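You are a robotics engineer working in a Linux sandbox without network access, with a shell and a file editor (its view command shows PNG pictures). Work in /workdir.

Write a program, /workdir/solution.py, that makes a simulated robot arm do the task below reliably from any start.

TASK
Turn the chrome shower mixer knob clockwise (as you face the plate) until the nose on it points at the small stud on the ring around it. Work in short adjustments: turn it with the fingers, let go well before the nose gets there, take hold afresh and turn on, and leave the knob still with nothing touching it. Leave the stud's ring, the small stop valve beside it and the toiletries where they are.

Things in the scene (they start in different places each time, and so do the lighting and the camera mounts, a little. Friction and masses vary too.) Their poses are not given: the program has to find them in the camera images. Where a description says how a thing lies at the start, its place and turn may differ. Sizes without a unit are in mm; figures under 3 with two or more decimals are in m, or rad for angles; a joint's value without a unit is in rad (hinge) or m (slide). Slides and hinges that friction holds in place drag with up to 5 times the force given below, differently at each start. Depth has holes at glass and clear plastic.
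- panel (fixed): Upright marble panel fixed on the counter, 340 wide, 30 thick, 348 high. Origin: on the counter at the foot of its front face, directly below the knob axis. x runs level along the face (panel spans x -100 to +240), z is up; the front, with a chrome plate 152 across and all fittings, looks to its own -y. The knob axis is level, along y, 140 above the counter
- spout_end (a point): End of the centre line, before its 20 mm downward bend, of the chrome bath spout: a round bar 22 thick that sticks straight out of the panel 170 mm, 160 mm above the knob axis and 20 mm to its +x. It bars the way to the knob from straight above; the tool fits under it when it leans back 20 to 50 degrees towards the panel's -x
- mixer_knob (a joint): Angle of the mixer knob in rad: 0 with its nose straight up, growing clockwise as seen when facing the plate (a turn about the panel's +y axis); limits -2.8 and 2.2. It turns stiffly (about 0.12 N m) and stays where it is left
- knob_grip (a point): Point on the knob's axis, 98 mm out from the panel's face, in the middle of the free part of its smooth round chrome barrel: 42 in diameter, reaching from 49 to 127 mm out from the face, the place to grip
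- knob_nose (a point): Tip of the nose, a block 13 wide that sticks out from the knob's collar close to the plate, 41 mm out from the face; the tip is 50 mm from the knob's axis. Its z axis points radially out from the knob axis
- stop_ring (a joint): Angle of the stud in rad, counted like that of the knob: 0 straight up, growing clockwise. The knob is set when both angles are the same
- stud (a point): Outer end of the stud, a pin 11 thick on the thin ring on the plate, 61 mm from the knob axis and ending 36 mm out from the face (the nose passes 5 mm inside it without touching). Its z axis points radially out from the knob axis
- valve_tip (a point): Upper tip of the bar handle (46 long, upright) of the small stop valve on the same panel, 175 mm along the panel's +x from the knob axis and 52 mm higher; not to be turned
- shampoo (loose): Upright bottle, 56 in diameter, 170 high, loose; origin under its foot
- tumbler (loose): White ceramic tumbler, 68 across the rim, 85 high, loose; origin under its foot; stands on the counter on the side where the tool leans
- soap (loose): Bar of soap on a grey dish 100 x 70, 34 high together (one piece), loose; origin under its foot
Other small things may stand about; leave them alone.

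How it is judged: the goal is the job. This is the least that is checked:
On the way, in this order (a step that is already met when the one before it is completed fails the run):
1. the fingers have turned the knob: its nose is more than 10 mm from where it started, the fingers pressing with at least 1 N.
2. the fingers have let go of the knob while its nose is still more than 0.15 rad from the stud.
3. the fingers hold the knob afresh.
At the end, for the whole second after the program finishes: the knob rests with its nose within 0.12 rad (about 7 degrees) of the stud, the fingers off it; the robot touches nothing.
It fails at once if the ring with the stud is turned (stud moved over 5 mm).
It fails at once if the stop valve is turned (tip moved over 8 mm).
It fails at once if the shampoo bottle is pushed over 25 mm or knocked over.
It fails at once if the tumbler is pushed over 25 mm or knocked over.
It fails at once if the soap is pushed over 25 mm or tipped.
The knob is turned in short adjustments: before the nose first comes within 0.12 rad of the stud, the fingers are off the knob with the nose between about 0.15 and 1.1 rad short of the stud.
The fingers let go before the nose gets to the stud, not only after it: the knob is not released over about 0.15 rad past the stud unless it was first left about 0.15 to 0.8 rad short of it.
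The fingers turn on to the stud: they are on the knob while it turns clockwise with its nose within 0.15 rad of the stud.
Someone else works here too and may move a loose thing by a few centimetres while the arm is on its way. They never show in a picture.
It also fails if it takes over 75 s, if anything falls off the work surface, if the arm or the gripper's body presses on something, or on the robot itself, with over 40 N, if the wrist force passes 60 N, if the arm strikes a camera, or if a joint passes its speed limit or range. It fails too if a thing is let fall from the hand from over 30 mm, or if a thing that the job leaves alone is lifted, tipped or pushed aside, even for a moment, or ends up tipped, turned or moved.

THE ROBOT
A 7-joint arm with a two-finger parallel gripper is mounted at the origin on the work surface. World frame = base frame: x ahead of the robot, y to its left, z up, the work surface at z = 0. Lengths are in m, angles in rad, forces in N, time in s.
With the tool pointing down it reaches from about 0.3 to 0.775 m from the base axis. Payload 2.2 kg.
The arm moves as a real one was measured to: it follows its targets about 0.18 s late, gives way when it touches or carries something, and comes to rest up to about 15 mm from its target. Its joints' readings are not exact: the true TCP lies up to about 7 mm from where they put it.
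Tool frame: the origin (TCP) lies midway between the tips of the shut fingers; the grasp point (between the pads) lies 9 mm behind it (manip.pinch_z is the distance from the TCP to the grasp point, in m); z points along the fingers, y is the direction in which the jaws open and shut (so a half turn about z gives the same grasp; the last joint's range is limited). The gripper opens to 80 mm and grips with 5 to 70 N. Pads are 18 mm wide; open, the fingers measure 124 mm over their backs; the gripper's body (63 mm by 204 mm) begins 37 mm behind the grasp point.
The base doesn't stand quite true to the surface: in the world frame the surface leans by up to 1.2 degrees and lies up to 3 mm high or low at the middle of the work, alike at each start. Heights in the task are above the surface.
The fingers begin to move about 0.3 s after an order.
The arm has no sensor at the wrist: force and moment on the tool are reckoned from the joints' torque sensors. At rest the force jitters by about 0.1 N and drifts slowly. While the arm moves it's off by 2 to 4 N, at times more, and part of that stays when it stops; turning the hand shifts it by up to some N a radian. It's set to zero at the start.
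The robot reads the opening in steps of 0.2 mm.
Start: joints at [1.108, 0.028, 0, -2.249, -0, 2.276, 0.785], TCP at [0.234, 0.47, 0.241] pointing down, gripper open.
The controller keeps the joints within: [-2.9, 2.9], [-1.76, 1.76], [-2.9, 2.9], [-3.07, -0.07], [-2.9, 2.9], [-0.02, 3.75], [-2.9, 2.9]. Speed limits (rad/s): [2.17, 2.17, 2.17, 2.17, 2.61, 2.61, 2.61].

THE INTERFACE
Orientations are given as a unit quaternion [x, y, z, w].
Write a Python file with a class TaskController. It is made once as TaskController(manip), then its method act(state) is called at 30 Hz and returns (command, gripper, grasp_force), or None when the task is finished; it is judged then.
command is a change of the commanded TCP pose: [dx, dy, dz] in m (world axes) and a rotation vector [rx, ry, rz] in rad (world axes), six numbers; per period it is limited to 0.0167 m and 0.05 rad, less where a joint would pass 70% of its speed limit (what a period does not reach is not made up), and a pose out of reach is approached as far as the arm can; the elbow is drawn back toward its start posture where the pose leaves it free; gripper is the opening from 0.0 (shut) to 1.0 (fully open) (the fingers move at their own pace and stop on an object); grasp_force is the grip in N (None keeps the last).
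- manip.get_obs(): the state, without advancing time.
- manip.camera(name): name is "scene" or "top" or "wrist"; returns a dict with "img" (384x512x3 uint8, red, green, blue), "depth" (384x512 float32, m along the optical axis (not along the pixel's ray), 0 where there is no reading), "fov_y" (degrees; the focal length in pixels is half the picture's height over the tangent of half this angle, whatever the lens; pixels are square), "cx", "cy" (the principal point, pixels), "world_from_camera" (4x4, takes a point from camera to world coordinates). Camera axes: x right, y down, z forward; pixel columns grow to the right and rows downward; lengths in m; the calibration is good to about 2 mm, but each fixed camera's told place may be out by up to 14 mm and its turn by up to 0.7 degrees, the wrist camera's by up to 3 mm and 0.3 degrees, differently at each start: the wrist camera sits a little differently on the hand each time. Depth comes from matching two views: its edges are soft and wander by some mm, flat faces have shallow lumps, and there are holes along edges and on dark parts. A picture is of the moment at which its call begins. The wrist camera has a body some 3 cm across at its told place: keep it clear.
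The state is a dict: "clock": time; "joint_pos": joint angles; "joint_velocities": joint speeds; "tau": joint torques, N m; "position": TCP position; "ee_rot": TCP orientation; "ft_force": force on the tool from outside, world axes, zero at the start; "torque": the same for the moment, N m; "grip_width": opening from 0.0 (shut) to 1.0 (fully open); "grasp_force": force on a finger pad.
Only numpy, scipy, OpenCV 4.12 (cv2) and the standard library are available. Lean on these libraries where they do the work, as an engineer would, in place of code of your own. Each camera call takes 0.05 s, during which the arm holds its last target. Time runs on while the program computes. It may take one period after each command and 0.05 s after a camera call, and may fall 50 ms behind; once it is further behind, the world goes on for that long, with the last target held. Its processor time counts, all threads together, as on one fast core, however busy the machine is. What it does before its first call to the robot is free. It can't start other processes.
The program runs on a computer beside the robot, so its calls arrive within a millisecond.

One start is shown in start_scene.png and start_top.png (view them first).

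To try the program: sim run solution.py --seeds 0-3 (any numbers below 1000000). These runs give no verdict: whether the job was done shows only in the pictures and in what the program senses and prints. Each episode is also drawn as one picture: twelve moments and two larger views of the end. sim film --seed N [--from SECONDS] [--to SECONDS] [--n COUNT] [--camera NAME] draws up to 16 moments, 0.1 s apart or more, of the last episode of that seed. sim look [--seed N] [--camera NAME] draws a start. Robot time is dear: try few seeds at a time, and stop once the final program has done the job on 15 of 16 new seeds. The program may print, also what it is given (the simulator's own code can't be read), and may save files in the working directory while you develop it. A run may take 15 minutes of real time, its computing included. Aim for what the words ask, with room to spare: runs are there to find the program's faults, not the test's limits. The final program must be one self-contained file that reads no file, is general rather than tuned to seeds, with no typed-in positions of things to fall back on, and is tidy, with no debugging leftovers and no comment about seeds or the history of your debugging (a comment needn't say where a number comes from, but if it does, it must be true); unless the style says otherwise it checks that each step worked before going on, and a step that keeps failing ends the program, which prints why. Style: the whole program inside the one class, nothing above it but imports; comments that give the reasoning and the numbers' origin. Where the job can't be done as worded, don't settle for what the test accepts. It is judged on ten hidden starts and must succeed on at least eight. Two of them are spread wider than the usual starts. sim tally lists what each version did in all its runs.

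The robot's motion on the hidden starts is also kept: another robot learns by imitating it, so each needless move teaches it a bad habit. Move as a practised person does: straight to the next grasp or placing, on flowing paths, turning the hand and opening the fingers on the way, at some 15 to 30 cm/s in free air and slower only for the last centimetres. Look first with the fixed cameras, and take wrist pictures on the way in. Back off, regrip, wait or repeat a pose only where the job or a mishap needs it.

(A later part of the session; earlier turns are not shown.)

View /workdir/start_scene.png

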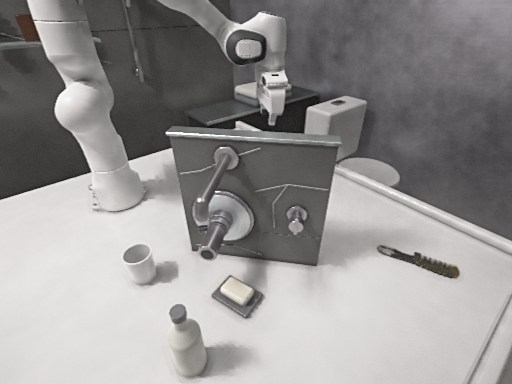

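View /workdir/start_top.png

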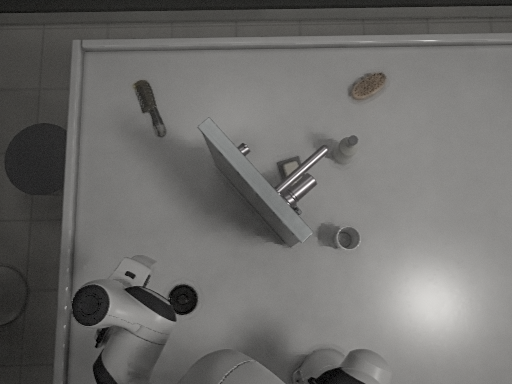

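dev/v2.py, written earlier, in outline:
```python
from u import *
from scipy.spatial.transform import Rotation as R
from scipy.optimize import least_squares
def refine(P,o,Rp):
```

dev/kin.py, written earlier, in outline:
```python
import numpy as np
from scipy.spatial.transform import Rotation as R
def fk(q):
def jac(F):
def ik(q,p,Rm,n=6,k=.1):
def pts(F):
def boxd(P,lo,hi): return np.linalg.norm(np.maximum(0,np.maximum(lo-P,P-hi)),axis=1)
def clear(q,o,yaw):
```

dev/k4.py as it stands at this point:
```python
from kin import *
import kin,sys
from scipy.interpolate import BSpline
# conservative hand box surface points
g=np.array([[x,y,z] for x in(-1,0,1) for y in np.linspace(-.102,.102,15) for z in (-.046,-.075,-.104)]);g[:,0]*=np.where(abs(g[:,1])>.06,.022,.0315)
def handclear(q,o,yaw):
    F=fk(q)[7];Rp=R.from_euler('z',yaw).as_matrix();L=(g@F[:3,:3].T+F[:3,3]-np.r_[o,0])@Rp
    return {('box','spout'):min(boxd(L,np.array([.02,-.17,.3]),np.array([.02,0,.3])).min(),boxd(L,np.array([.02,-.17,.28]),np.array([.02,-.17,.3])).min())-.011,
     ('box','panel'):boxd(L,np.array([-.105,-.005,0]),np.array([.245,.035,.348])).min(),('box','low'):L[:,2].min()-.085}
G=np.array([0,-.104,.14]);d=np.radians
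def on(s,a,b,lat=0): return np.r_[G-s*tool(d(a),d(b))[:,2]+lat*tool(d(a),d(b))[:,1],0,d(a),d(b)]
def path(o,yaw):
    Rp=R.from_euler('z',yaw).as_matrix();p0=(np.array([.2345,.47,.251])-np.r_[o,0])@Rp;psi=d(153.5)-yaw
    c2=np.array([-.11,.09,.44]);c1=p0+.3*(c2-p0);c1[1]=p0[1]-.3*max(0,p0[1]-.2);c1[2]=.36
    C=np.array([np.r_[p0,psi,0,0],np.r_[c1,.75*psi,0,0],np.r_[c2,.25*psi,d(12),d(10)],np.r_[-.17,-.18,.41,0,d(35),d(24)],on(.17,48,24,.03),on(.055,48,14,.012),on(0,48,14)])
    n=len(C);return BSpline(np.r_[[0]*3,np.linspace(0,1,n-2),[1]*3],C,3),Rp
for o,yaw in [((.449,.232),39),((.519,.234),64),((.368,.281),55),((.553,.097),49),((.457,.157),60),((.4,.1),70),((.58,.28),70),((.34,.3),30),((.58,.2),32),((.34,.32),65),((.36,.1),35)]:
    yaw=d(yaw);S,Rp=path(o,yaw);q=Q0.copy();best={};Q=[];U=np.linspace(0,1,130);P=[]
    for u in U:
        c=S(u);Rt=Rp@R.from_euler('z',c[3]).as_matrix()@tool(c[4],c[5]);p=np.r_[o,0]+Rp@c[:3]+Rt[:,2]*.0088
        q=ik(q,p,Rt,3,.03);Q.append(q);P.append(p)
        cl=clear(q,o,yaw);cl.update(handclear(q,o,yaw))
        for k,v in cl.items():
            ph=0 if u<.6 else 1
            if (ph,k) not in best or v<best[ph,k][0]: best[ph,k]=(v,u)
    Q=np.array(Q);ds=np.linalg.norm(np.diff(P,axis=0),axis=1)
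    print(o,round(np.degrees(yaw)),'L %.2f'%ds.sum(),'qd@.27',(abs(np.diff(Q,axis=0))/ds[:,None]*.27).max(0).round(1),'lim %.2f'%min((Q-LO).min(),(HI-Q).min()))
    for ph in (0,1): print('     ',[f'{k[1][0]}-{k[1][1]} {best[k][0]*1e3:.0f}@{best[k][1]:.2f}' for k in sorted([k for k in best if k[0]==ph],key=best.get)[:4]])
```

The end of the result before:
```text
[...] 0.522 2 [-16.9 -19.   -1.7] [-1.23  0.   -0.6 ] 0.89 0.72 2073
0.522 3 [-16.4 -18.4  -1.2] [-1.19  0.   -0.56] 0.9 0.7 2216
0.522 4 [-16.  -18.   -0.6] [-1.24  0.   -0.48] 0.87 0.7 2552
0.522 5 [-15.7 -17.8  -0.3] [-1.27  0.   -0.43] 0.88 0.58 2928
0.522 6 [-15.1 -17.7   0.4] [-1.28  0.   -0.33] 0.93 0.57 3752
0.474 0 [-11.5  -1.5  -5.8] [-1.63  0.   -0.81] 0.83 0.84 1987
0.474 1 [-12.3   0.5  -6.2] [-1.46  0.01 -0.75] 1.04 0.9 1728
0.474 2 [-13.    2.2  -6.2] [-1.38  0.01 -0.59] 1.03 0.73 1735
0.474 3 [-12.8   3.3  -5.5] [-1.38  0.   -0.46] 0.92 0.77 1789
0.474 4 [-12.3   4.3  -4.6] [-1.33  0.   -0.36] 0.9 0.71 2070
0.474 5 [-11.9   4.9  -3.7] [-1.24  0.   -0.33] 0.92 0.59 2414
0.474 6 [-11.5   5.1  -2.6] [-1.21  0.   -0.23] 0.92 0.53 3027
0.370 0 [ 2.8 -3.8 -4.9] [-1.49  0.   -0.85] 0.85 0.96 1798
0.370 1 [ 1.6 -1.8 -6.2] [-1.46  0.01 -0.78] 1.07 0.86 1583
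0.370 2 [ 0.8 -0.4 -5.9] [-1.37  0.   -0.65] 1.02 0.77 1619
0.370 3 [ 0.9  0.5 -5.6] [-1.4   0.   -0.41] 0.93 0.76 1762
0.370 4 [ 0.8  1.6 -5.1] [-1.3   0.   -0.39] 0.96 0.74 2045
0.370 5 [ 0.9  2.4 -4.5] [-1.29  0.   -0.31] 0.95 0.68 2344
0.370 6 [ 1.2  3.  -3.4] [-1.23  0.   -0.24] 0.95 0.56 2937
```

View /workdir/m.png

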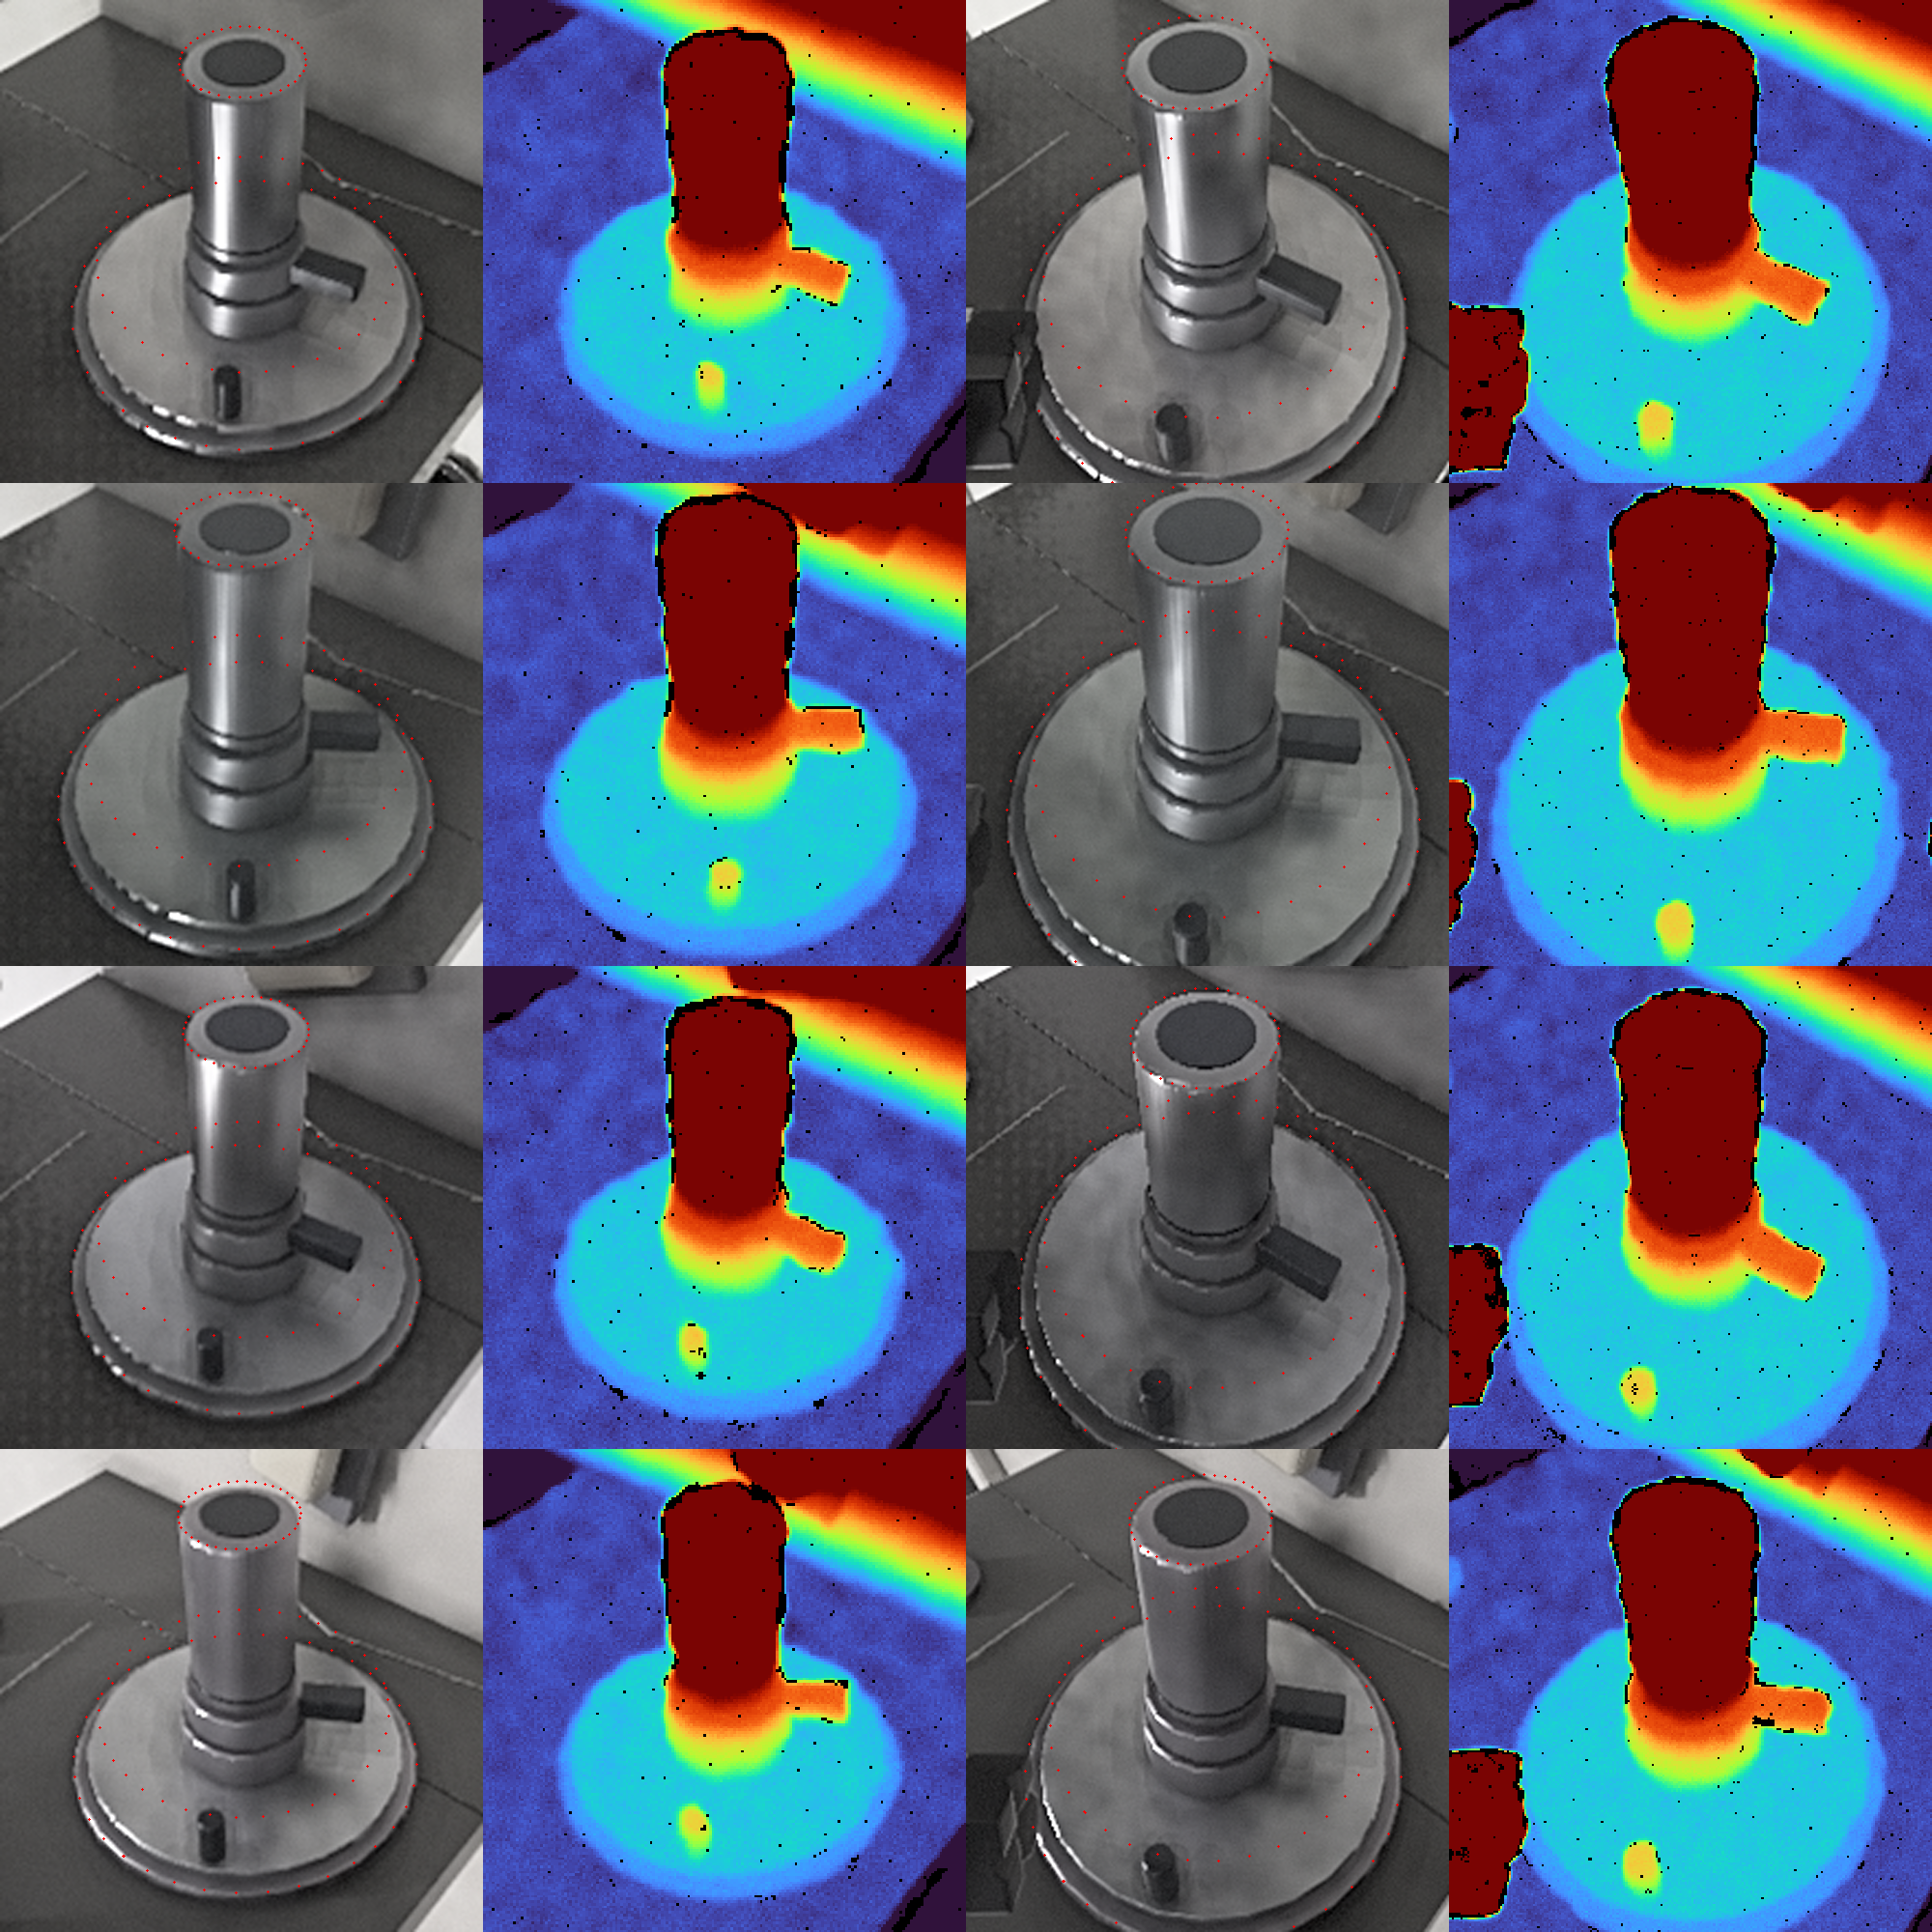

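```bash
cd /workdir/dev; cat > v3.py <<'E'
from v2 import *
from scipy import ndimage as ni
def dang(L,r0,r1,y0,y1,half):
    r=np.hypot(L[:,0],L[:,2]);a=np.arctan2(L[:,0],L[:,2]);m=(r>r0)&(r<r1)&(-L[:,1]>y0)&(-L[:,1]<y1)
    a=a[m];c=np.median(a);k=abs(a-c)<half
    return a[k].mean(),k.sum(),np.percentile(-L[m,1][k],[10,50,90])*1e3
def sil(c,o,Rp,pts,a0):
    g=cv2.cvtColor(c['img'],cv2.COLOR_RGB2GRAY).astype(float);A=a0+np.linspace(-.15,.15,61);sc=[]
    for a in A:
        uv=proj(c,o+pts@R.from_rotvec([0,a,0]).as_matrix().T@Rp.T).astype(np.float32)
        H=cv2.convexHull(uv)[:,0];E=np.roll(H,-1,0)-H;ln=np.linalg.norm(E,axis=1);N=np.c_[E[:,1],-E[:,0]]/ln[:,None]
        t=np.linspace(.05,.95,10)[:,None,None];p=H+t*E
        f=lambda q:ni.map_coordinates(g,[q[...,1],q[...,0]],order=1)
        sc.append(((f(p+N*1.2)-f(p-N*1.2)).mean(0)*ln).sum()/ln.sum())
    return A[np.argmax(sc)],max(sc)
t=np.linspace(0,6.28,16)
STUD=np.array([[.0055*np.cos(x),y,.061+.0055*np.sin(x)] for x in t for y in(-.015,-.036)])
nose=lambda a,b:np.array([[x,y,z] for x in(-.0065,.0065) for y in(-a,-b) for z in(.028,.05)])
if __name__=='__main__':
  for h in ('0.451','0.522','0.474','0.370'):
    D=pickle.load(open(f'../data/e1_{h}.pkl','rb'));o0=D['o']+[0,0,.14]
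    for i in range(7):
        c=D['pics'][i][1];P,ok=cloud(c);o,Rp,*_=refine(P[ok],o0,D['Rp']);L=(P[ok]-o)@Rp
        n=dang(L,.033,.05,.041,.055,.3);s=dang(L,.054,.069,.027,.042,.2)
        ni_=[sil(c,o,Rp,nose(*ab),n[0]) for ab in((.036,.046),(.037,.045),(.035,.047))];si=sil(c,o,Rp,STUD,s[0])
        print(h,i,'nose %.3f'%n[0],n[1],n[2].round(),'stud %.3f'%s[0],s[1],s[2].round(),'gap %.3f'%(s[0]-n[0]),'| img',np.round(ni_,3).tolist(),np.round(si,3),'gap %.3f'%(si[0]-ni_[0][0]))
E
python3 v3.py
```

```text
0.451 0 nose -1.682 107 [42. 45. 47.] stud -0.570 91 [28. 32. 35.] gap 1.112 | img [[-1.757, 24.258], [-1.717, 22.815], [-1.792, 25.306]] [-0.585 36.127] gap 1.172
0.451 1 nose -1.688 113 [42. 45. 47.] stud -0.570 68 [28. 32. 35.] gap 1.118 | img [[-1.743, 31.511], [-1.768, 28.248], [-1.713, 28.867]] [-0.59  32.785] gap 1.153
0.451 2 nose -1.703 155 [43. 46. 47.] stud -0.583 79 [28. 32. 36.] gap 1.120 | img [[-1.733, 27.016], [-1.763, 23.142], [-1.713, 28.787]] [-0.578 27.417] gap 1.155
0.451 3 nose -1.708 190 [43. 46. 47.] stud -0.577 98 [28. 33. 36.] gap 1.131 | img [[-1.738, 27.755], [-1.758, 26.368], [-1.718, 27.942]] [-0.572 32.286] gap 1.166
0.451 4 nose -1.711 230 [42. 46. 48.] stud -0.573 135 [29. 34. 37.] gap 1.138 | img [[-1.741, 29.48], [-1.761, 30.178], [-1.716, 28.757]] [-0.573 21.116] gap 1.168
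0.451 5 nose -1.723 297 [43. 47. 48.] stud -0.578 182 [28. 34. 37.] gap 1.145 | img [[-1.743, 33.058], [-1.763, 35.793], [-1.723, 31.737]] [-0.578 20.888] gap 1.165
0.451 6 nose -1.716 417 [43. 46. 48.] stud -0.580 253 [29. 35. 37.] gap 1.136 | img [[-1.746, 32.297], [-1.761, 37.403], [-1.726, 31.939]] [-0.605 18.28 ] gap 1.141
0.522 0 nose -2.104 101 [42. 45. 47.] stud -0.653 88 [28. 33. 36.] gap 1.451 | img [[-2.159, 11.445], [-2.119, 14.661], [-2.244, 15.133]] [-0.653 16.014] gap 1.506
0.522 1 nose -2.101 111 [42. 46. 47.] stud -0.641 109 [28. 33. 36.] gap 1.460 | img [[-2.196, 13.493], [-2.146, 14.088], [-2.226, 13.59]] [-0.741 14.019] gap 1.455
0.522 2 nose -2.112 154 [42. 46. 47.] stud -0.655 100 [29. 33. 36.] gap 1.457 | img [[-2.162, 24.191], [-2.152, 29.446], [-2.202, 13.908]] [-0.655 13.787] gap 1.507
0.522 3 nose -2.119 190 [42. 46. 47.] stud -0.662 118 [28. 33. 36.] gap 1.456 | img [[-2.184, 23.198], [-2.169, 27.749], [-2.209, 16.798]] [-0.727 18.161] gap 1.456
0.522 4 nose -2.128 239 [43. 47. 48.] stud -0.659 167 [28. 34. 36.] gap 1.468 | img [[-2.188, 27.705], [-2.178, 34.083], [-2.218, 20.83]] [-0.724 13.654] gap 1.463
0.522 5 nose -2.122 282 [43. 46. 47.] stud -0.647 177 [29. 34. 36.] gap 1.474 | img [[-2.187, 29.249], [-2.177, 37.011], [-2.212, 23.402]] [-0.712 14.619] gap 1.474
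0.522 6 nose -2.143 402 [42. 46. 47.] stud -0.661 286 [29. 35. 36.] gap 1.481 | img [[-2.193, 30.891], [-2.183, 41.482], [-2.213, 26.284]] [-0.701 12.866] gap 1.491
0.474 0 nose -1.610 120 [42. 46. 47.] stud -0.466 78 [28. 33. 36.] gap 1.144 | img [[-1.71, 27.13], [-1.705, 33.367], [-1.76, 17.641]] [-0.466 29.086] gap 1.244
0.474 1 nose -1.626 145 [42. 46. 48.] stud -0.469 88 [29. 33. 36.] gap 1.158 | img [[-1.721, 39.713], [-1.721, 41.471], [-1.756, 28.892]] [-0.469 37.466] gap 1.253
0.474 2 nose -1.619 147 [43. 47. 48.] stud -0.449 92 [28. 33. 36.] gap 1.170 | img [[-1.714, 34.768], [-1.714, 40.791], [-1.749, 25.538]] [-0.464 35.968] gap 1.250
0.474 3 nose -1.639 197 [43. 46. 48.] stud -0.468 102 [29. 34. 37.] gap 1.172 | img [[-1.714, 35.516], [-1.714, 41.033], [-1.739, 25.988]] [-0.463 27.774] gap 1.252
0.474 4 nose -1.640 224 [43. 46. 47.] stud -0.469 131 [29. 34. 36.] gap 1.171 | img [[-1.72, 35.615], [-1.71, 41.996], [-1.745, 25.858]] [-0.474 24.711] gap 1.246
0.474 5 nose -1.645 296 [43. 46. 47.] stud -0.474 183 [29. 34. 36.] gap 1.171 | img [[-1.71, 34.263], [-1.705, 42.985], [-1.67, 25.471]] [-0.479 19.575] gap 1.231
0.474 6 nose -1.654 412 [43. 47. 48.] stud -0.471 230 [29. 35. 36.] gap 1.183 | img [[-1.699, 30.719], [-1.704, 38.846], [-1.669, 24.131]] [-0.481 15.658] gap 1.218
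0.370 0 nose -2.007 88 [42. 45. 47.] stud -0.491 79 [28. 33. 36.] gap 1.515 | img [[-2.107, 46.413], [-2.077, 47.992], [-2.147, 39.789]] [-0.506 38.128] gap 1.600
0.370 1 nose -1.999 102 [42. 46. 47.] stud -0.484 83 [29. 34. 37.] gap 1.515 | img [[-2.094, 45.874], [-2.079, 52.806], [-2.134, 34.167]] [-0.494 41.166] gap 1.600
0.370 2 nose -2.037 120 [43. 46. 47.] stud -0.486 86 [28. 33. 35.] gap 1.551 | img [[-2.102, 55.925], [-2.097, 65.68], [-2.137, 37.658]] [-0.486 43.71 ] gap 1.616
0.370 3 nose -2.051 149 [42. 46. 47.] stud -0.497 99 [29. 33. 36.] gap 1.554 | img [[-2.096, 54.386], [-2.091, 63.103], [-2.131, 42.528]] [-0.492 42.843] gap 1.604
0.370 4 nose -2.045 193 [43. 46. 47.] stud -0.499 118 [29. 33. 36.] gap 1.546 | img [[-2.105, 53.485], [-2.095, 65.108], [-2.135, 40.895]] [-0.494 31.674] gap 1.611
0.370 5 nose -2.048 241 [43. 46. 47.] stud -0.495 163 [28. 34. 37.] gap 1.553 | img [[-2.103, 48.109], [-2.098, 60.528], [-2.133, 39.001]] [-0.5   26.447] gap 1.603
0.370 6 nose -2.049 338 [43. 46. 48.] stud -0.495 258 [29. 35. 36.] gap 1.554 | img [[-2.109, 39.795], [-2.099, 53.342], [-2.134, 35.189]] [-0.51 25.54] gap 1.599
```

```bash
cd /workdir/dev; cat > v4.py <<'E'
from v3 import *
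rows=[]
for h,i in (('0.451',6),('0.474',6),('0.370',6),('0.370',3)):
    D=pickle.load(open(f'../data/e1_{h}.pkl','rb'));o0=D['o']+[0,0,.14]
    c=D['pics'][i][1];P,ok=cloud(c);o,Rp,*_=refine(P[ok],o0,D['Rp']);L=(P[ok]-o)@Rp
    row=[]
    X,Z=np.meshgrid(np.linspace(-.085,.085,680),np.linspace(.085,-.085,680))
    for y in(.046,.0145):
        uv=proj(c,o+np.stack([X,X*0-y,Z],-1)@Rp.T).astype(np.float32)
        im=cv2.remap(cv2.convertScaleAbs(c['img'][...,::-1],alpha=1.6),uv[...,0],uv[...,1],cv2.INTER_CUBIC)
        for r in ((.024,.05) if y>.04 else (.061,.07)): cv2.circle(im,(340,340),int(r*4000),(0,0,255),1)
        if y>.04:
            n=dang(L,.033,.05,.041,.055,.3)[0];cv2.line(im,(340,340),(int(340+300*np.sin(n)),int(340-300*np.cos(n))),(0,255,0))
        row.append(im)
    im=np.zeros((680,680,3),np.uint8);m=(L[:,1]<-.02)&(L[:,1]>-.135)&(abs(L[:,0])<.08)&(abs(L[:,2])<.08)
    C=col(-L[m,1][None],.02,.06,np.ones((1,m.sum()),bool))[0]
    for p,k in zip(L[m],C): cv2.circle(im,(int(340+p[0]*4000),int(340-p[2]*4000)),1,k.tolist(),-1)
    cv2.line(im,(340,340),(int(340+300*np.sin(n)),int(340-300*np.cos(n))),(0,255,0))
    rows.append(np.hstack(row+[im])[40:540])
cv2.imwrite('../m.png',np.vstack(rows))
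E
python3 v4.py
```

View /workdir/m.png

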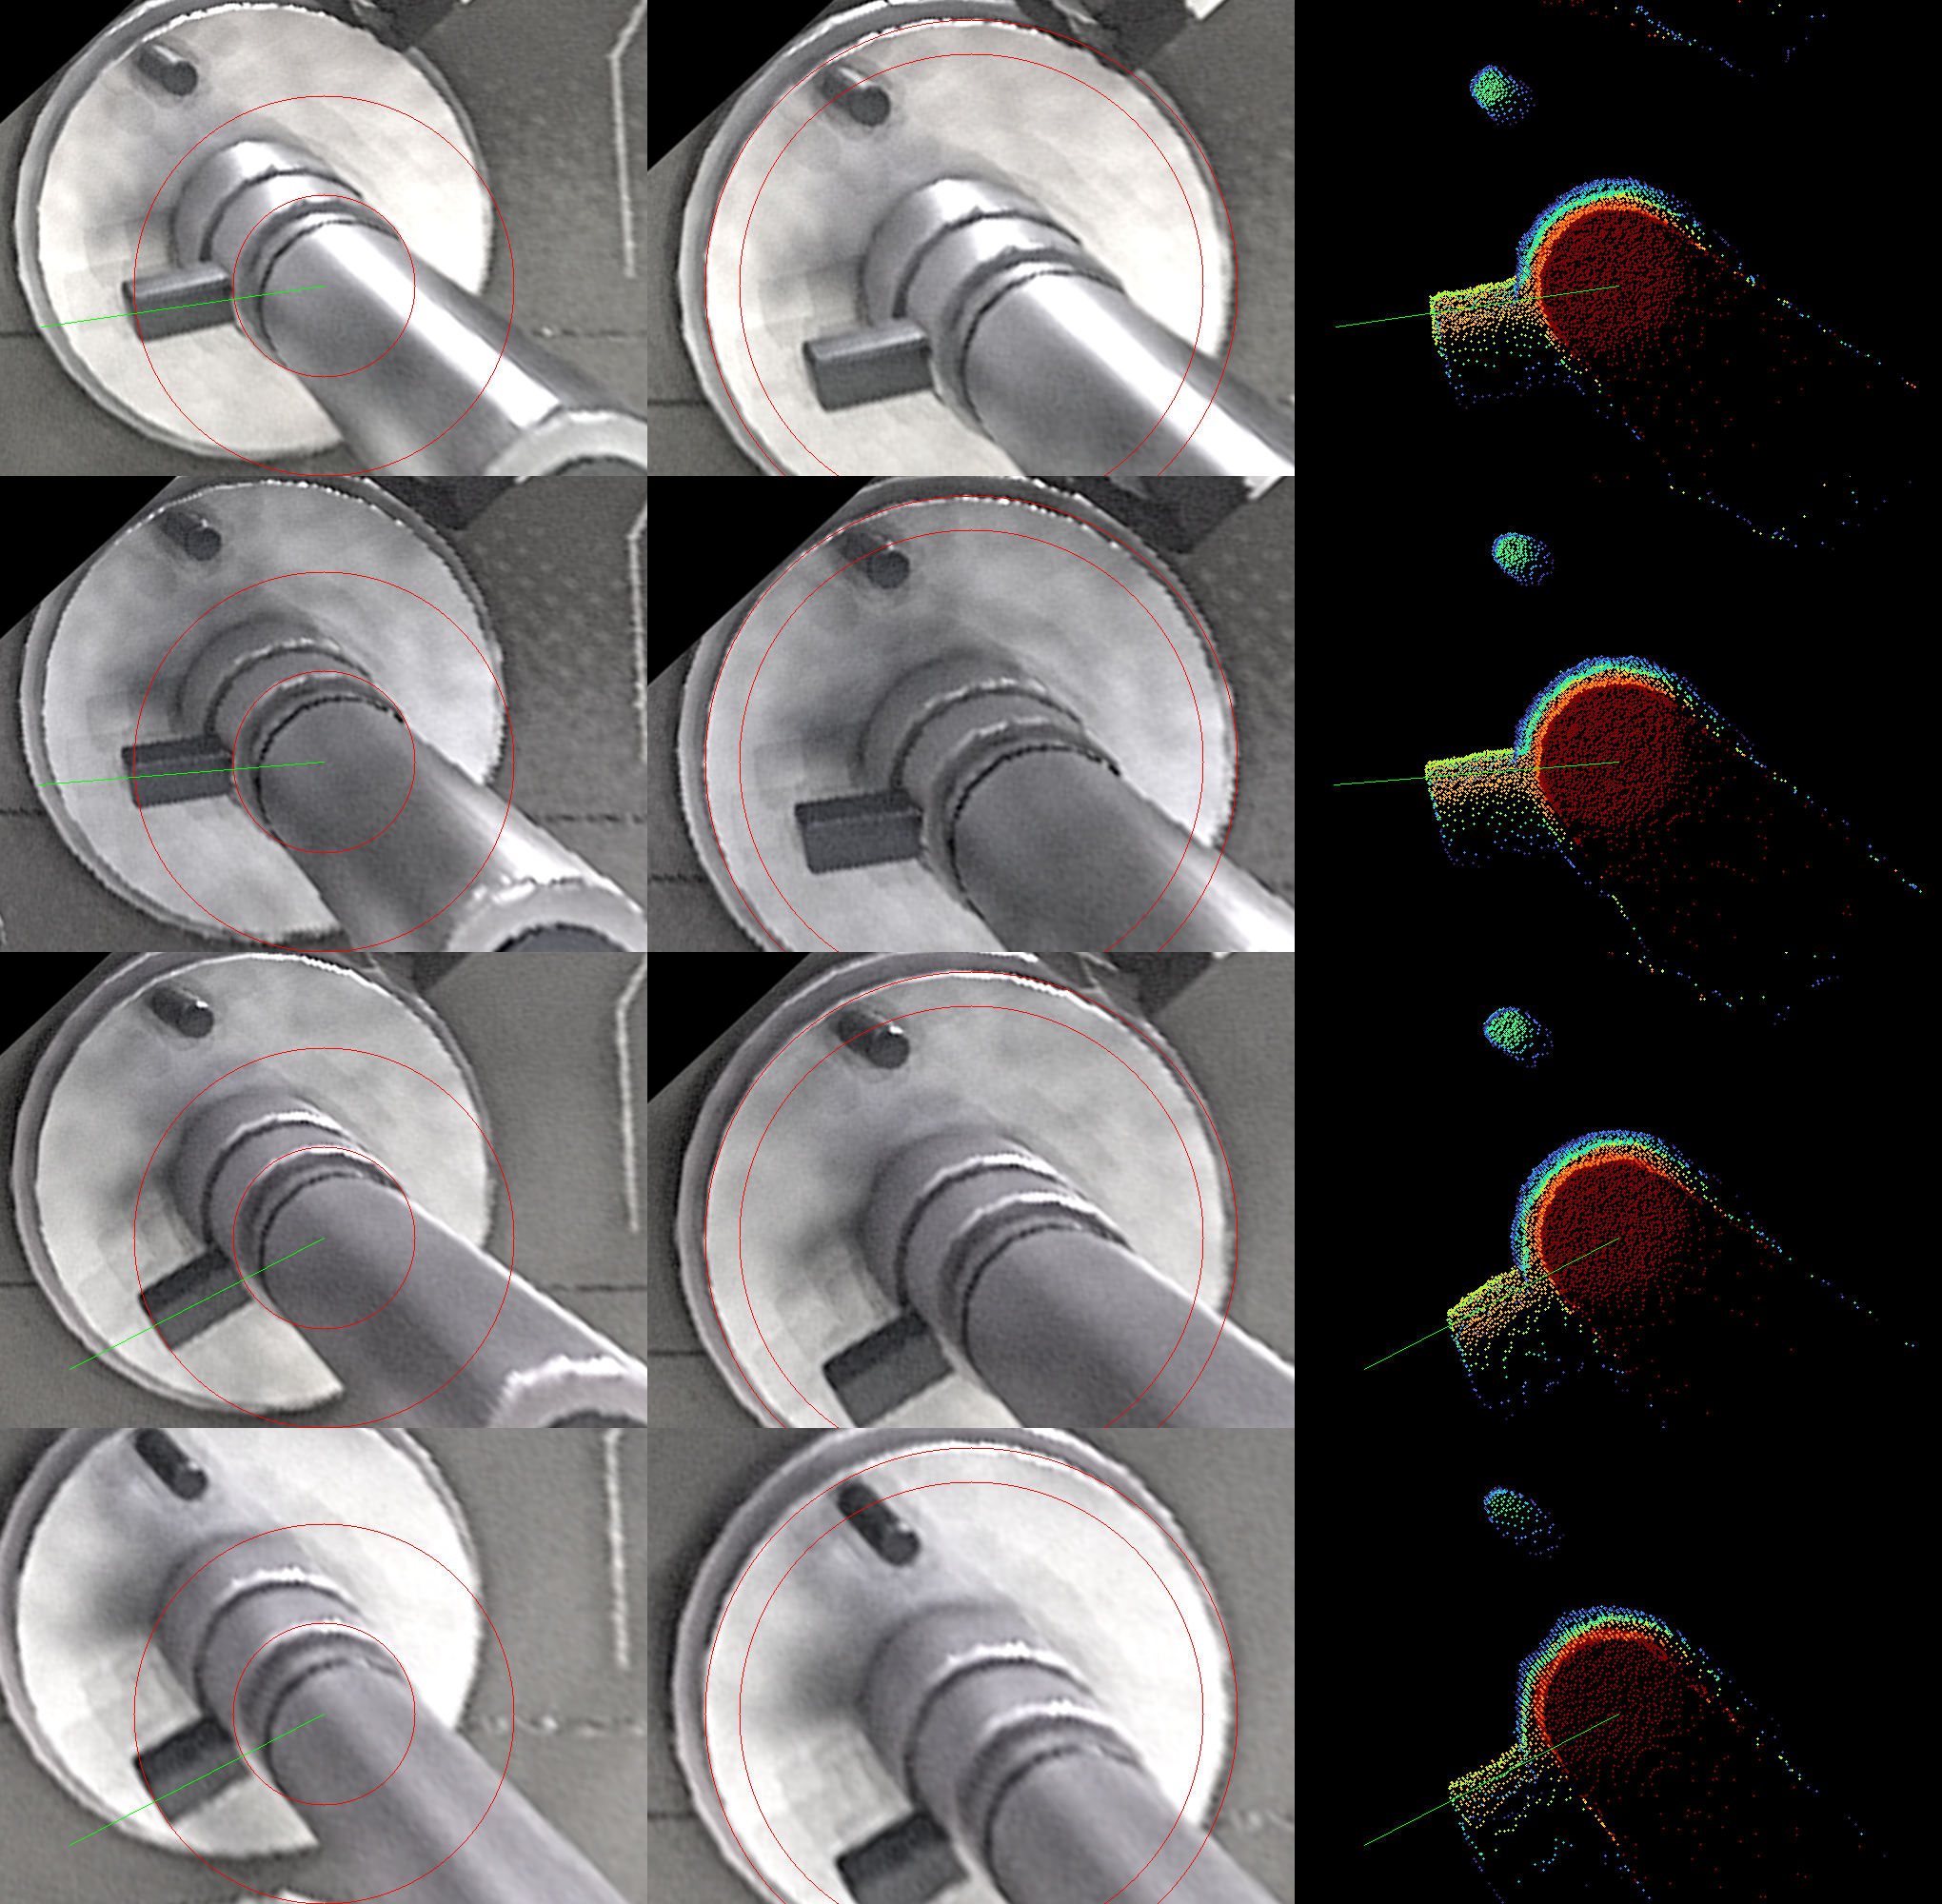

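```bash
cd /workdir; cat > solution.py <<'E'
from collections import deque

import cv2
import numpy as np
from scipy import ndimage
from scipy.interpolate import BSpline
from scipy.optimize import least_squares
from scipy.spatial.transform import Rotation


class TaskController:
    DT = 1 / 30
    LAG = 0.2
    PANEL_HEIGHT, PANEL_WIDTH, PANEL_THICK, PANEL_MIDDLE = 0.348, 0.340, 0.030, 0.070
    AXIS_HEIGHT, SPOUT_HEIGHT = 0.140, 0.300
    BARREL_RADIUS = 0.021
    GRIP = np.array([0.0, -0.104, 0.0])
    LEAN_START, LEAN_END = np.radians(45), np.radians(22)
    TILT, LOOK_TILT = np.radians(15), np.radians(24)
    GRIP_FORCE = 60.0
    OPEN = 0.85
    TOLERANCE = 0.06

    def __init__(self, manip):
        self.manip = manip
        self.state = None
        self.opening = 1.0
        self.holding = False
        self.trim = np.zeros(6)
        self.wanted = deque(maxlen=15)
        self.job = self.run()

    def act(self, state):
        self.state = state
        try:
            return next(self.job, None)
        except RuntimeError as reason:
            print("Stopped:", reason)
            return None

    def run(self):
        self.target = self.state["position"], Rotation.from_quat(self.state["ee_rot"])
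        self.seen = self.frame = self.find_panel()
        self.gaps = []
        yield from self.follow(self.way_over_panel() + self.way_in(self.LEAN_START), looks=(0.26, 0.18, 0.13))
        gap = np.mean(self.gaps[-2:])
        print("gaps", self.gaps)
        yield from self.turn_by(gap)
        self.gaps = []
        yield from self.follow(self.way_out())
        yield from self.wait(0.2)
        self.look()
        print("end", self.gaps)

    def turn_by(self, gap):
        strokes = int(np.ceil(abs(gap) / (self.LEAN_START - self.LEAN_END)))
        for left in range(strokes, 0, -1):
            yield from self.take_hold()
            start = self.lean()
            goal = start - gap / left
            yield from self.roll(goal, 0.45)
            yield from self.until(lambda: self.lean() < goal + 0.01, 1.0)
            yield from self.let_go()
            print("stroke", gap / left, start - self.lean_at_release)
            gap -= start - self.lean_at_release
            yield from self.roll(self.LEAN_START, 0.7)

    def take_hold(self):
        self.opening = 0.0
        yield from self.until(lambda: self.state["grip_width"] * 0.08 < 0.048, 2.0)
        self.holding = True
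        yield from self.until(lambda: self.state["grasp_force"] > 0.6 * self.GRIP_FORCE, 1.0)

    def let_go(self):
        self.opening = self.OPEN
        for _ in range(60):
            if self.state["grasp_force"] > 5:
                self.lean_at_release = self.lean()
            if self.state["grip_width"] * 0.08 > 0.052:
                break
            yield self.step()
        self.holding = False

    # ---- paths

    @staticmethod
    def hand(yaw, lean, tilt):
        return Rotation.from_euler("ZYXZX", [0] * 5) if False else (
            Rotation.from_euler("ZYX", [yaw, -lean, tilt])
            * Rotation.from_matrix([[0, -1, 0], [-1, 0, 0], [0, 0, -1]]))

    def backed_off(self, back, lean, tilt, below=0.0):
        return np.r_[self.GRIP + self.hand(0, lean, tilt).apply([0, below, -back]), 0, lean, tilt]

    def way_over_panel(self):
        origin, turn = self.frame
        tcp, hand = self.target
        start = turn.inv().apply(tcp - hand.apply([0, 0, self.manip.pinch_z]) - origin)
        yaw, lean, tilt = (turn.inv() * hand * self.hand(0, 0, 0).inv()).as_euler("ZYX")
        over = np.array([-0.11, 0.09, 0.30])
        up = [start[0] + 0.3 * (over[0] - start[0]), start[1] - 0.3 * max(0, start[1] - 0.2), 0.22]
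        return [np.r_[start, yaw, -lean, tilt], np.r_[up, 0.75 * yaw, 0, 0],
                np.r_[over, 0.25 * yaw, np.radians([12, 10])],
                np.r_[-0.17, -0.18, 0.27, 0, np.radians(35), self.LOOK_TILT]]

    def way_in(self, lean):
        return [self.backed_off(0.17, lean, self.LOOK_TILT, 0.03),
                self.backed_off(0.055, lean, self.TILT, 0.012),
                self.backed_off(0, lean, self.TILT)]

    def way_out(self):
        return [self.pose, self.backed_off(0.04, self.LEAN_START, self.TILT, 0.012),
                self.backed_off(0.12, self.LEAN_START, self.LOOK_TILT, 0.02)]

    # ---- motion

    def follow(self, points, looks=()):
        degree = min(3, len(points) - 1)
        knots = np.r_[[0] * degree, np.linspace(0, 1, len(points) - degree + 1), [1] * degree]
        poses = BSpline(knots, np.array(points), degree)(np.linspace(0, 1, 300))
        along = np.r_[0, np.cumsum(np.linalg.norm(np.diff(poses, axis=0) * [1, 1, 1, .15, .15, .15], axis=1))]
        looks, done, speed = list(looks), 0.0, 0.0
        while done < along[-1]:
            left = along[-1] - done
            speed = min(speed + 0.6 * self.DT, 0.28, 0.03 + 1.8 * left)
            done = min(done + speed * self.DT, along[-1])
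            self.pose = np.array([np.interp(done, along, column) for column in poses.T])
            yield self.step(trim=speed < 0.15)
            if looks and left < looks[0]:
                looks.pop(0)
                self.look()

    def roll(self, lean, speed):
        start = self.pose[4]
        count = int((0.15 + abs(lean - start) / speed) / self.DT)
        for share in np.arange(1, count + 1) / count:
            self.pose[4] = start + (lean - start) * share ** 2 * (3 - 2 * share)
            yield self.step()

    def wait(self, seconds):
        yield from self.until(lambda: False, seconds)

    def until(self, condition, seconds):
        for _ in range(round(seconds / self.DT)):
            if condition():
                return True
            yield self.step()
        return False

    def lean(self):
        jaws = (self.frame[1].inv() * Rotation.from_quat(self.state["ee_rot"])).apply([0, -1, 0])
        return np.arctan2(jaws[2], jaws[0])

    def step(self, trim=True):
        (origin, turn), (seen_origin, seen_turn) = self.frame, self.seen
        origin = origin + 0.15 * (seen_origin - origin)
        turn = (seen_turn * turn.inv()) ** 0.15 * turn
        self.frame = origin, turn
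        hand = turn * self.hand(*self.pose[3:])
        point = origin + turn.apply(self.pose[:3])
        now = self.state["clock"]
        self.wanted.append((now, point, hand))
        pinch = np.array([0, 0, self.manip.pinch_z])
        if trim:
            _, due_point, due_hand = min(self.wanted, key=lambda w: abs(w[0] - now + self.LAG))
            real = Rotation.from_quat(self.state["ee_rot"])
            error = np.r_[due_point - self.state["position"] + real.apply(pinch), (due_hand * real.inv()).as_rotvec()]
            if self.holding:
                axis = turn.apply([0, 1, 0])
                error = np.r_[0, 0, 0, axis * (axis @ error[3:])]
            limit = np.repeat([0.025, 0.08], 3)
            self.trim = np.clip(self.trim + 2.5 * self.DT * error, -limit, limit)
        hand = Rotation.from_rotvec(self.trim[3:]) * hand
        tcp = point + self.trim[:3] + hand.apply(pinch)
        command = np.r_[tcp - self.target[0], (hand * self.target[1].inv()).as_rotvec()]
        self.target = tcp, hand
        return command, self.opening, self.GRIP_FORCE

    # ---- seeing

    @staticmethod
    def focal(shot):
        return shot["depth"].shape[0] / 2 / np.tan(np.radians(shot["fov_y"]) / 2)

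    def cloud(self, shot):
        rows, columns = np.nonzero(shot["depth"] > 0)
        depth, focal, camera = shot["depth"][rows, columns], self.focal(shot), shot["world_from_camera"]
        rays = np.c_[(columns - shot["cx"]) / focal, (rows - shot["cy"]) / focal, np.ones(len(rows))]
        return (rays * depth[:, None]) @ camera[:3, :3].T + camera[:3, 3], rows, columns

    def find_panel(self):
        shot = self.manip.camera("top")
        points, rows, columns = self.cloud(shot)
        mask = np.zeros(shot["depth"].shape, bool)
        mask[rows, columns] = abs(points[:, 2] - self.PANEL_HEIGHT) < 0.025
        labels = ndimage.label(mask)[0][rows, columns]
        for label in np.flatnonzero(np.bincount(labels) > 300)[1:]:
            top = points[labels == label, :2]
            centre, size, _ = cv2.minAreaRect(top.astype(np.float32))
            if abs(max(size) - self.PANEL_WIDTH) > 0.04 or min(size) > 0.07:
                continue
            x = np.linalg.eigh(np.cov(top.T))[1][:, 1]
            y = np.array([-x[1], x[0]])
            near = points[abs(points[:, 2] - self.SPOUT_HEIGHT) < 0.03, :2] - centre
            side = near[(abs(near @ x) < 0.09) & (abs(near @ y) > 0.05) & (abs(near @ y) < 0.16)] @ y
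            if np.median(side) > 0:
                x, y = -x, -y
            origin = centre - self.PANEL_MIDDLE * x - self.PANEL_THICK / 2 * y
            return np.r_[origin, self.AXIS_HEIGHT], Rotation.from_euler("z", np.arctan2(x[1], x[0]))
        raise RuntimeError("the top camera does not show the panel")

    def look(self):
        shot = self.manip.camera("wrist")
        points = self.cloud(shot)[0]
        origin, turn = self.seen
        points = points[np.linalg.norm(points - origin, axis=1) < 0.2]
        for gate in (0.04, 0.012, 0.004):
            x, y, z = ((points[::3] - origin) @ turn.as_matrix()).T
            face = (abs(y) < gate) & (np.hypot(x, z) > 0.085 + gate) & (x > -0.07) & (abs(z) < 0.11)
            slope_x, slope_z, out = np.linalg.lstsq(np.c_[x, z, np.ones(len(x))][face], y[face], rcond=None)[0]
            origin = origin + turn.apply([0, out, 0])
            turn = turn * Rotation.from_rotvec([-slope_z, 0, slope_x])
            x, y, z = ((points[::3] - origin) @ turn.as_matrix()).T
            barrel = (y < -0.06) & (y > -0.118) & (np.hypot(x, z) < self.BARREL_RADIUS + gate)
            x, z = x[barrel], z[barrel]
            fit = least_squares(lambda c: np.hypot(x - c[0], z - c[1]) - self.BARREL_RADIUS, [0, 0], loss="soft_l1", f_scale=0.001, max_nfev=15)
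            origin = origin + turn.apply([fit.x[0], 0, fit.x[1]])
        self.seen = origin, turn
        x, y, z = ((points - origin) @ turn.as_matrix()).T
        r, a = np.hypot(x, z), np.arctan2(x, z)
        nose = np.median(a[(r > .033) & (r < .05) & (y < -.041) & (y > -.055)])
        stud = np.median(a[(r > .055) & (r < .069) & (y < -.027) & (y > -.042)])
        self.gaps.append(stud - nose + (0.05 if stud - nose > 0.5 else 0))
E
cat > dev/log.py <<'E'
import importlib.util, pickle, time, numpy as np
spec=importlib.util.spec_from_file_location('sol','/workdir/solution.py');sol=importlib.util.module_from_spec(spec);spec.loader.exec_module(sol)
class Spy:
    def __init__(s,m): s.m=m;s.pics=[];s.pinch_z=m.pinch_z
    def camera(s,n):
        c=s.m.camera(n);s.pics.append((n,s.t,c));return c
    def get_obs(s): return s.m.get_obs()
class TaskController(sol.TaskController):
    def __init__(s,m):
        super().__init__(Spy(m));s.log=[];s.extra=[]
    def act(s,st):
        s.manip.t=st['clock'];r=super().act(st)
        if hasattr(s,'pose'):
            s.log.append(dict(st=st,pose=s.pose.copy(),o=s.frame[0],R=s.frame[1].as_matrix(),trim=s.trim.copy(),hold=s.holding,op=s.opening,cmd=None if r is None else r[0]))
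        if r is None:
            h='%05d'%(abs(s.manip.pics[0][2]['world_from_camera'][0,3])*1e7%1e5)
            pickle.dump(dict(log=s.log,pics=s.manip.pics),open(f'/workdir/data/r{h}.pkl','wb'));print('log',h)
        return r
E
cat > dev/an.py <<'E'
import sys,pickle
from kin import *
from k4 import handclear
def show(h,every=3,t0=0):
    D=pickle.load(open(f'/workdir/data/r{h}.pkl','rb'));lg=D['log'];o=lg[-1]['o'];Rp=lg[-1]['R'];best={}
    for i,l in enumerate(lg):
        st=l['st'];Rm=R.from_quat(st['ee_rot']).as_matrix();g=(st['position']-.0088*Rm[:,2]-l['o'])@l['R'];M=l['R'].T@Rm
        e=R.from_matrix(M@np.array([[0,-1,0],[-1,0,0],[0,0,-1]])).as_euler('ZYX',degrees=True)*[1,-1,1]
        if every and i%every==0 and st['clock']>t0: print('%.2f'%st['clock'],'H' if l['hold'] else ' ','%.2f'%l['op'],'w%.1f F%4.1f'%(st['grip_width']*80,st['grasp_force']),'g',(g*1e3).round(1),'want',(l['pose'][:3]*1e3).round(),'%.1f'%np.degrees(l['pose'][4]),'ang',e.round(1),'f',(st['ft_force']@Rm).round(0),'m',(st['torque']@Rp).round(2),'trim',(l['trim'][:3]@Rp*1e3).round(),np.degrees(l['trim'][3:]@Rp).round(1),'q',st['joint_pos'][[0,2,5]].round(2))
if __name__=='__main__':
    np.set_printoptions(suppress=True,linewidth=250);show(sys.argv[1],int(sys.argv[2]),float(sys.argv[3]))
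E
sed -i 's/^for o,yaw in \[/if __name__=="__main__":\n  pass\nfor o,yaw in [] if __name__!="__main__" else [/' dev/k4.py
sim run dev/log.py --seeds 0
```

```text
seed 0: stopped at 8.90 s: the arm or the gripper's body pressed on something with over 40 N (gripper body/arm wrist3 on panel_c5) (8.9 s)
  peaks (forces smoothed over 0.04 s; joint_speed as a share of its limit): {'wrist_N': 14.44, 'joint_speed': 0.65}
  printed:
    gaps [np.float64(1.1384638616895508), np.float64(1.159974975151187), np.float64(1.1878314036013033)]
    stroke 0.391301063125415 0.3999583426162266
seed 0 drawn, picture: /workdir/pics/film_19_0.png
1 run
```

View /workdir/pics/film_19_0.png

```bash
cd /workdir; sim film --seed 0 --from 5.5 --to 8.9 --n 12 --camera top
```

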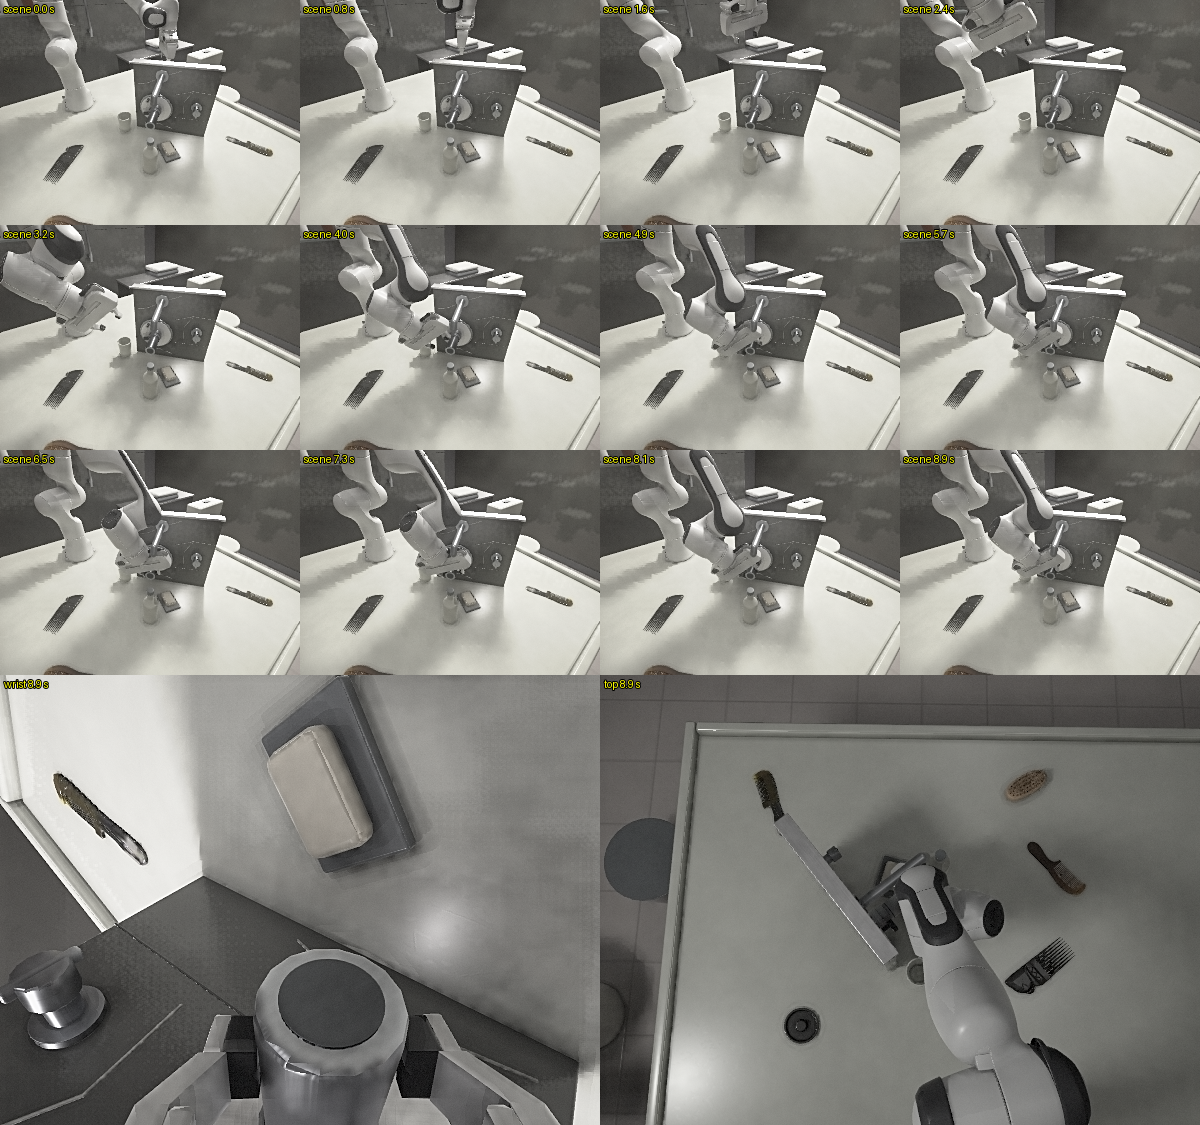

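```text
picture: /workdir/pics/part_0_0.png
```

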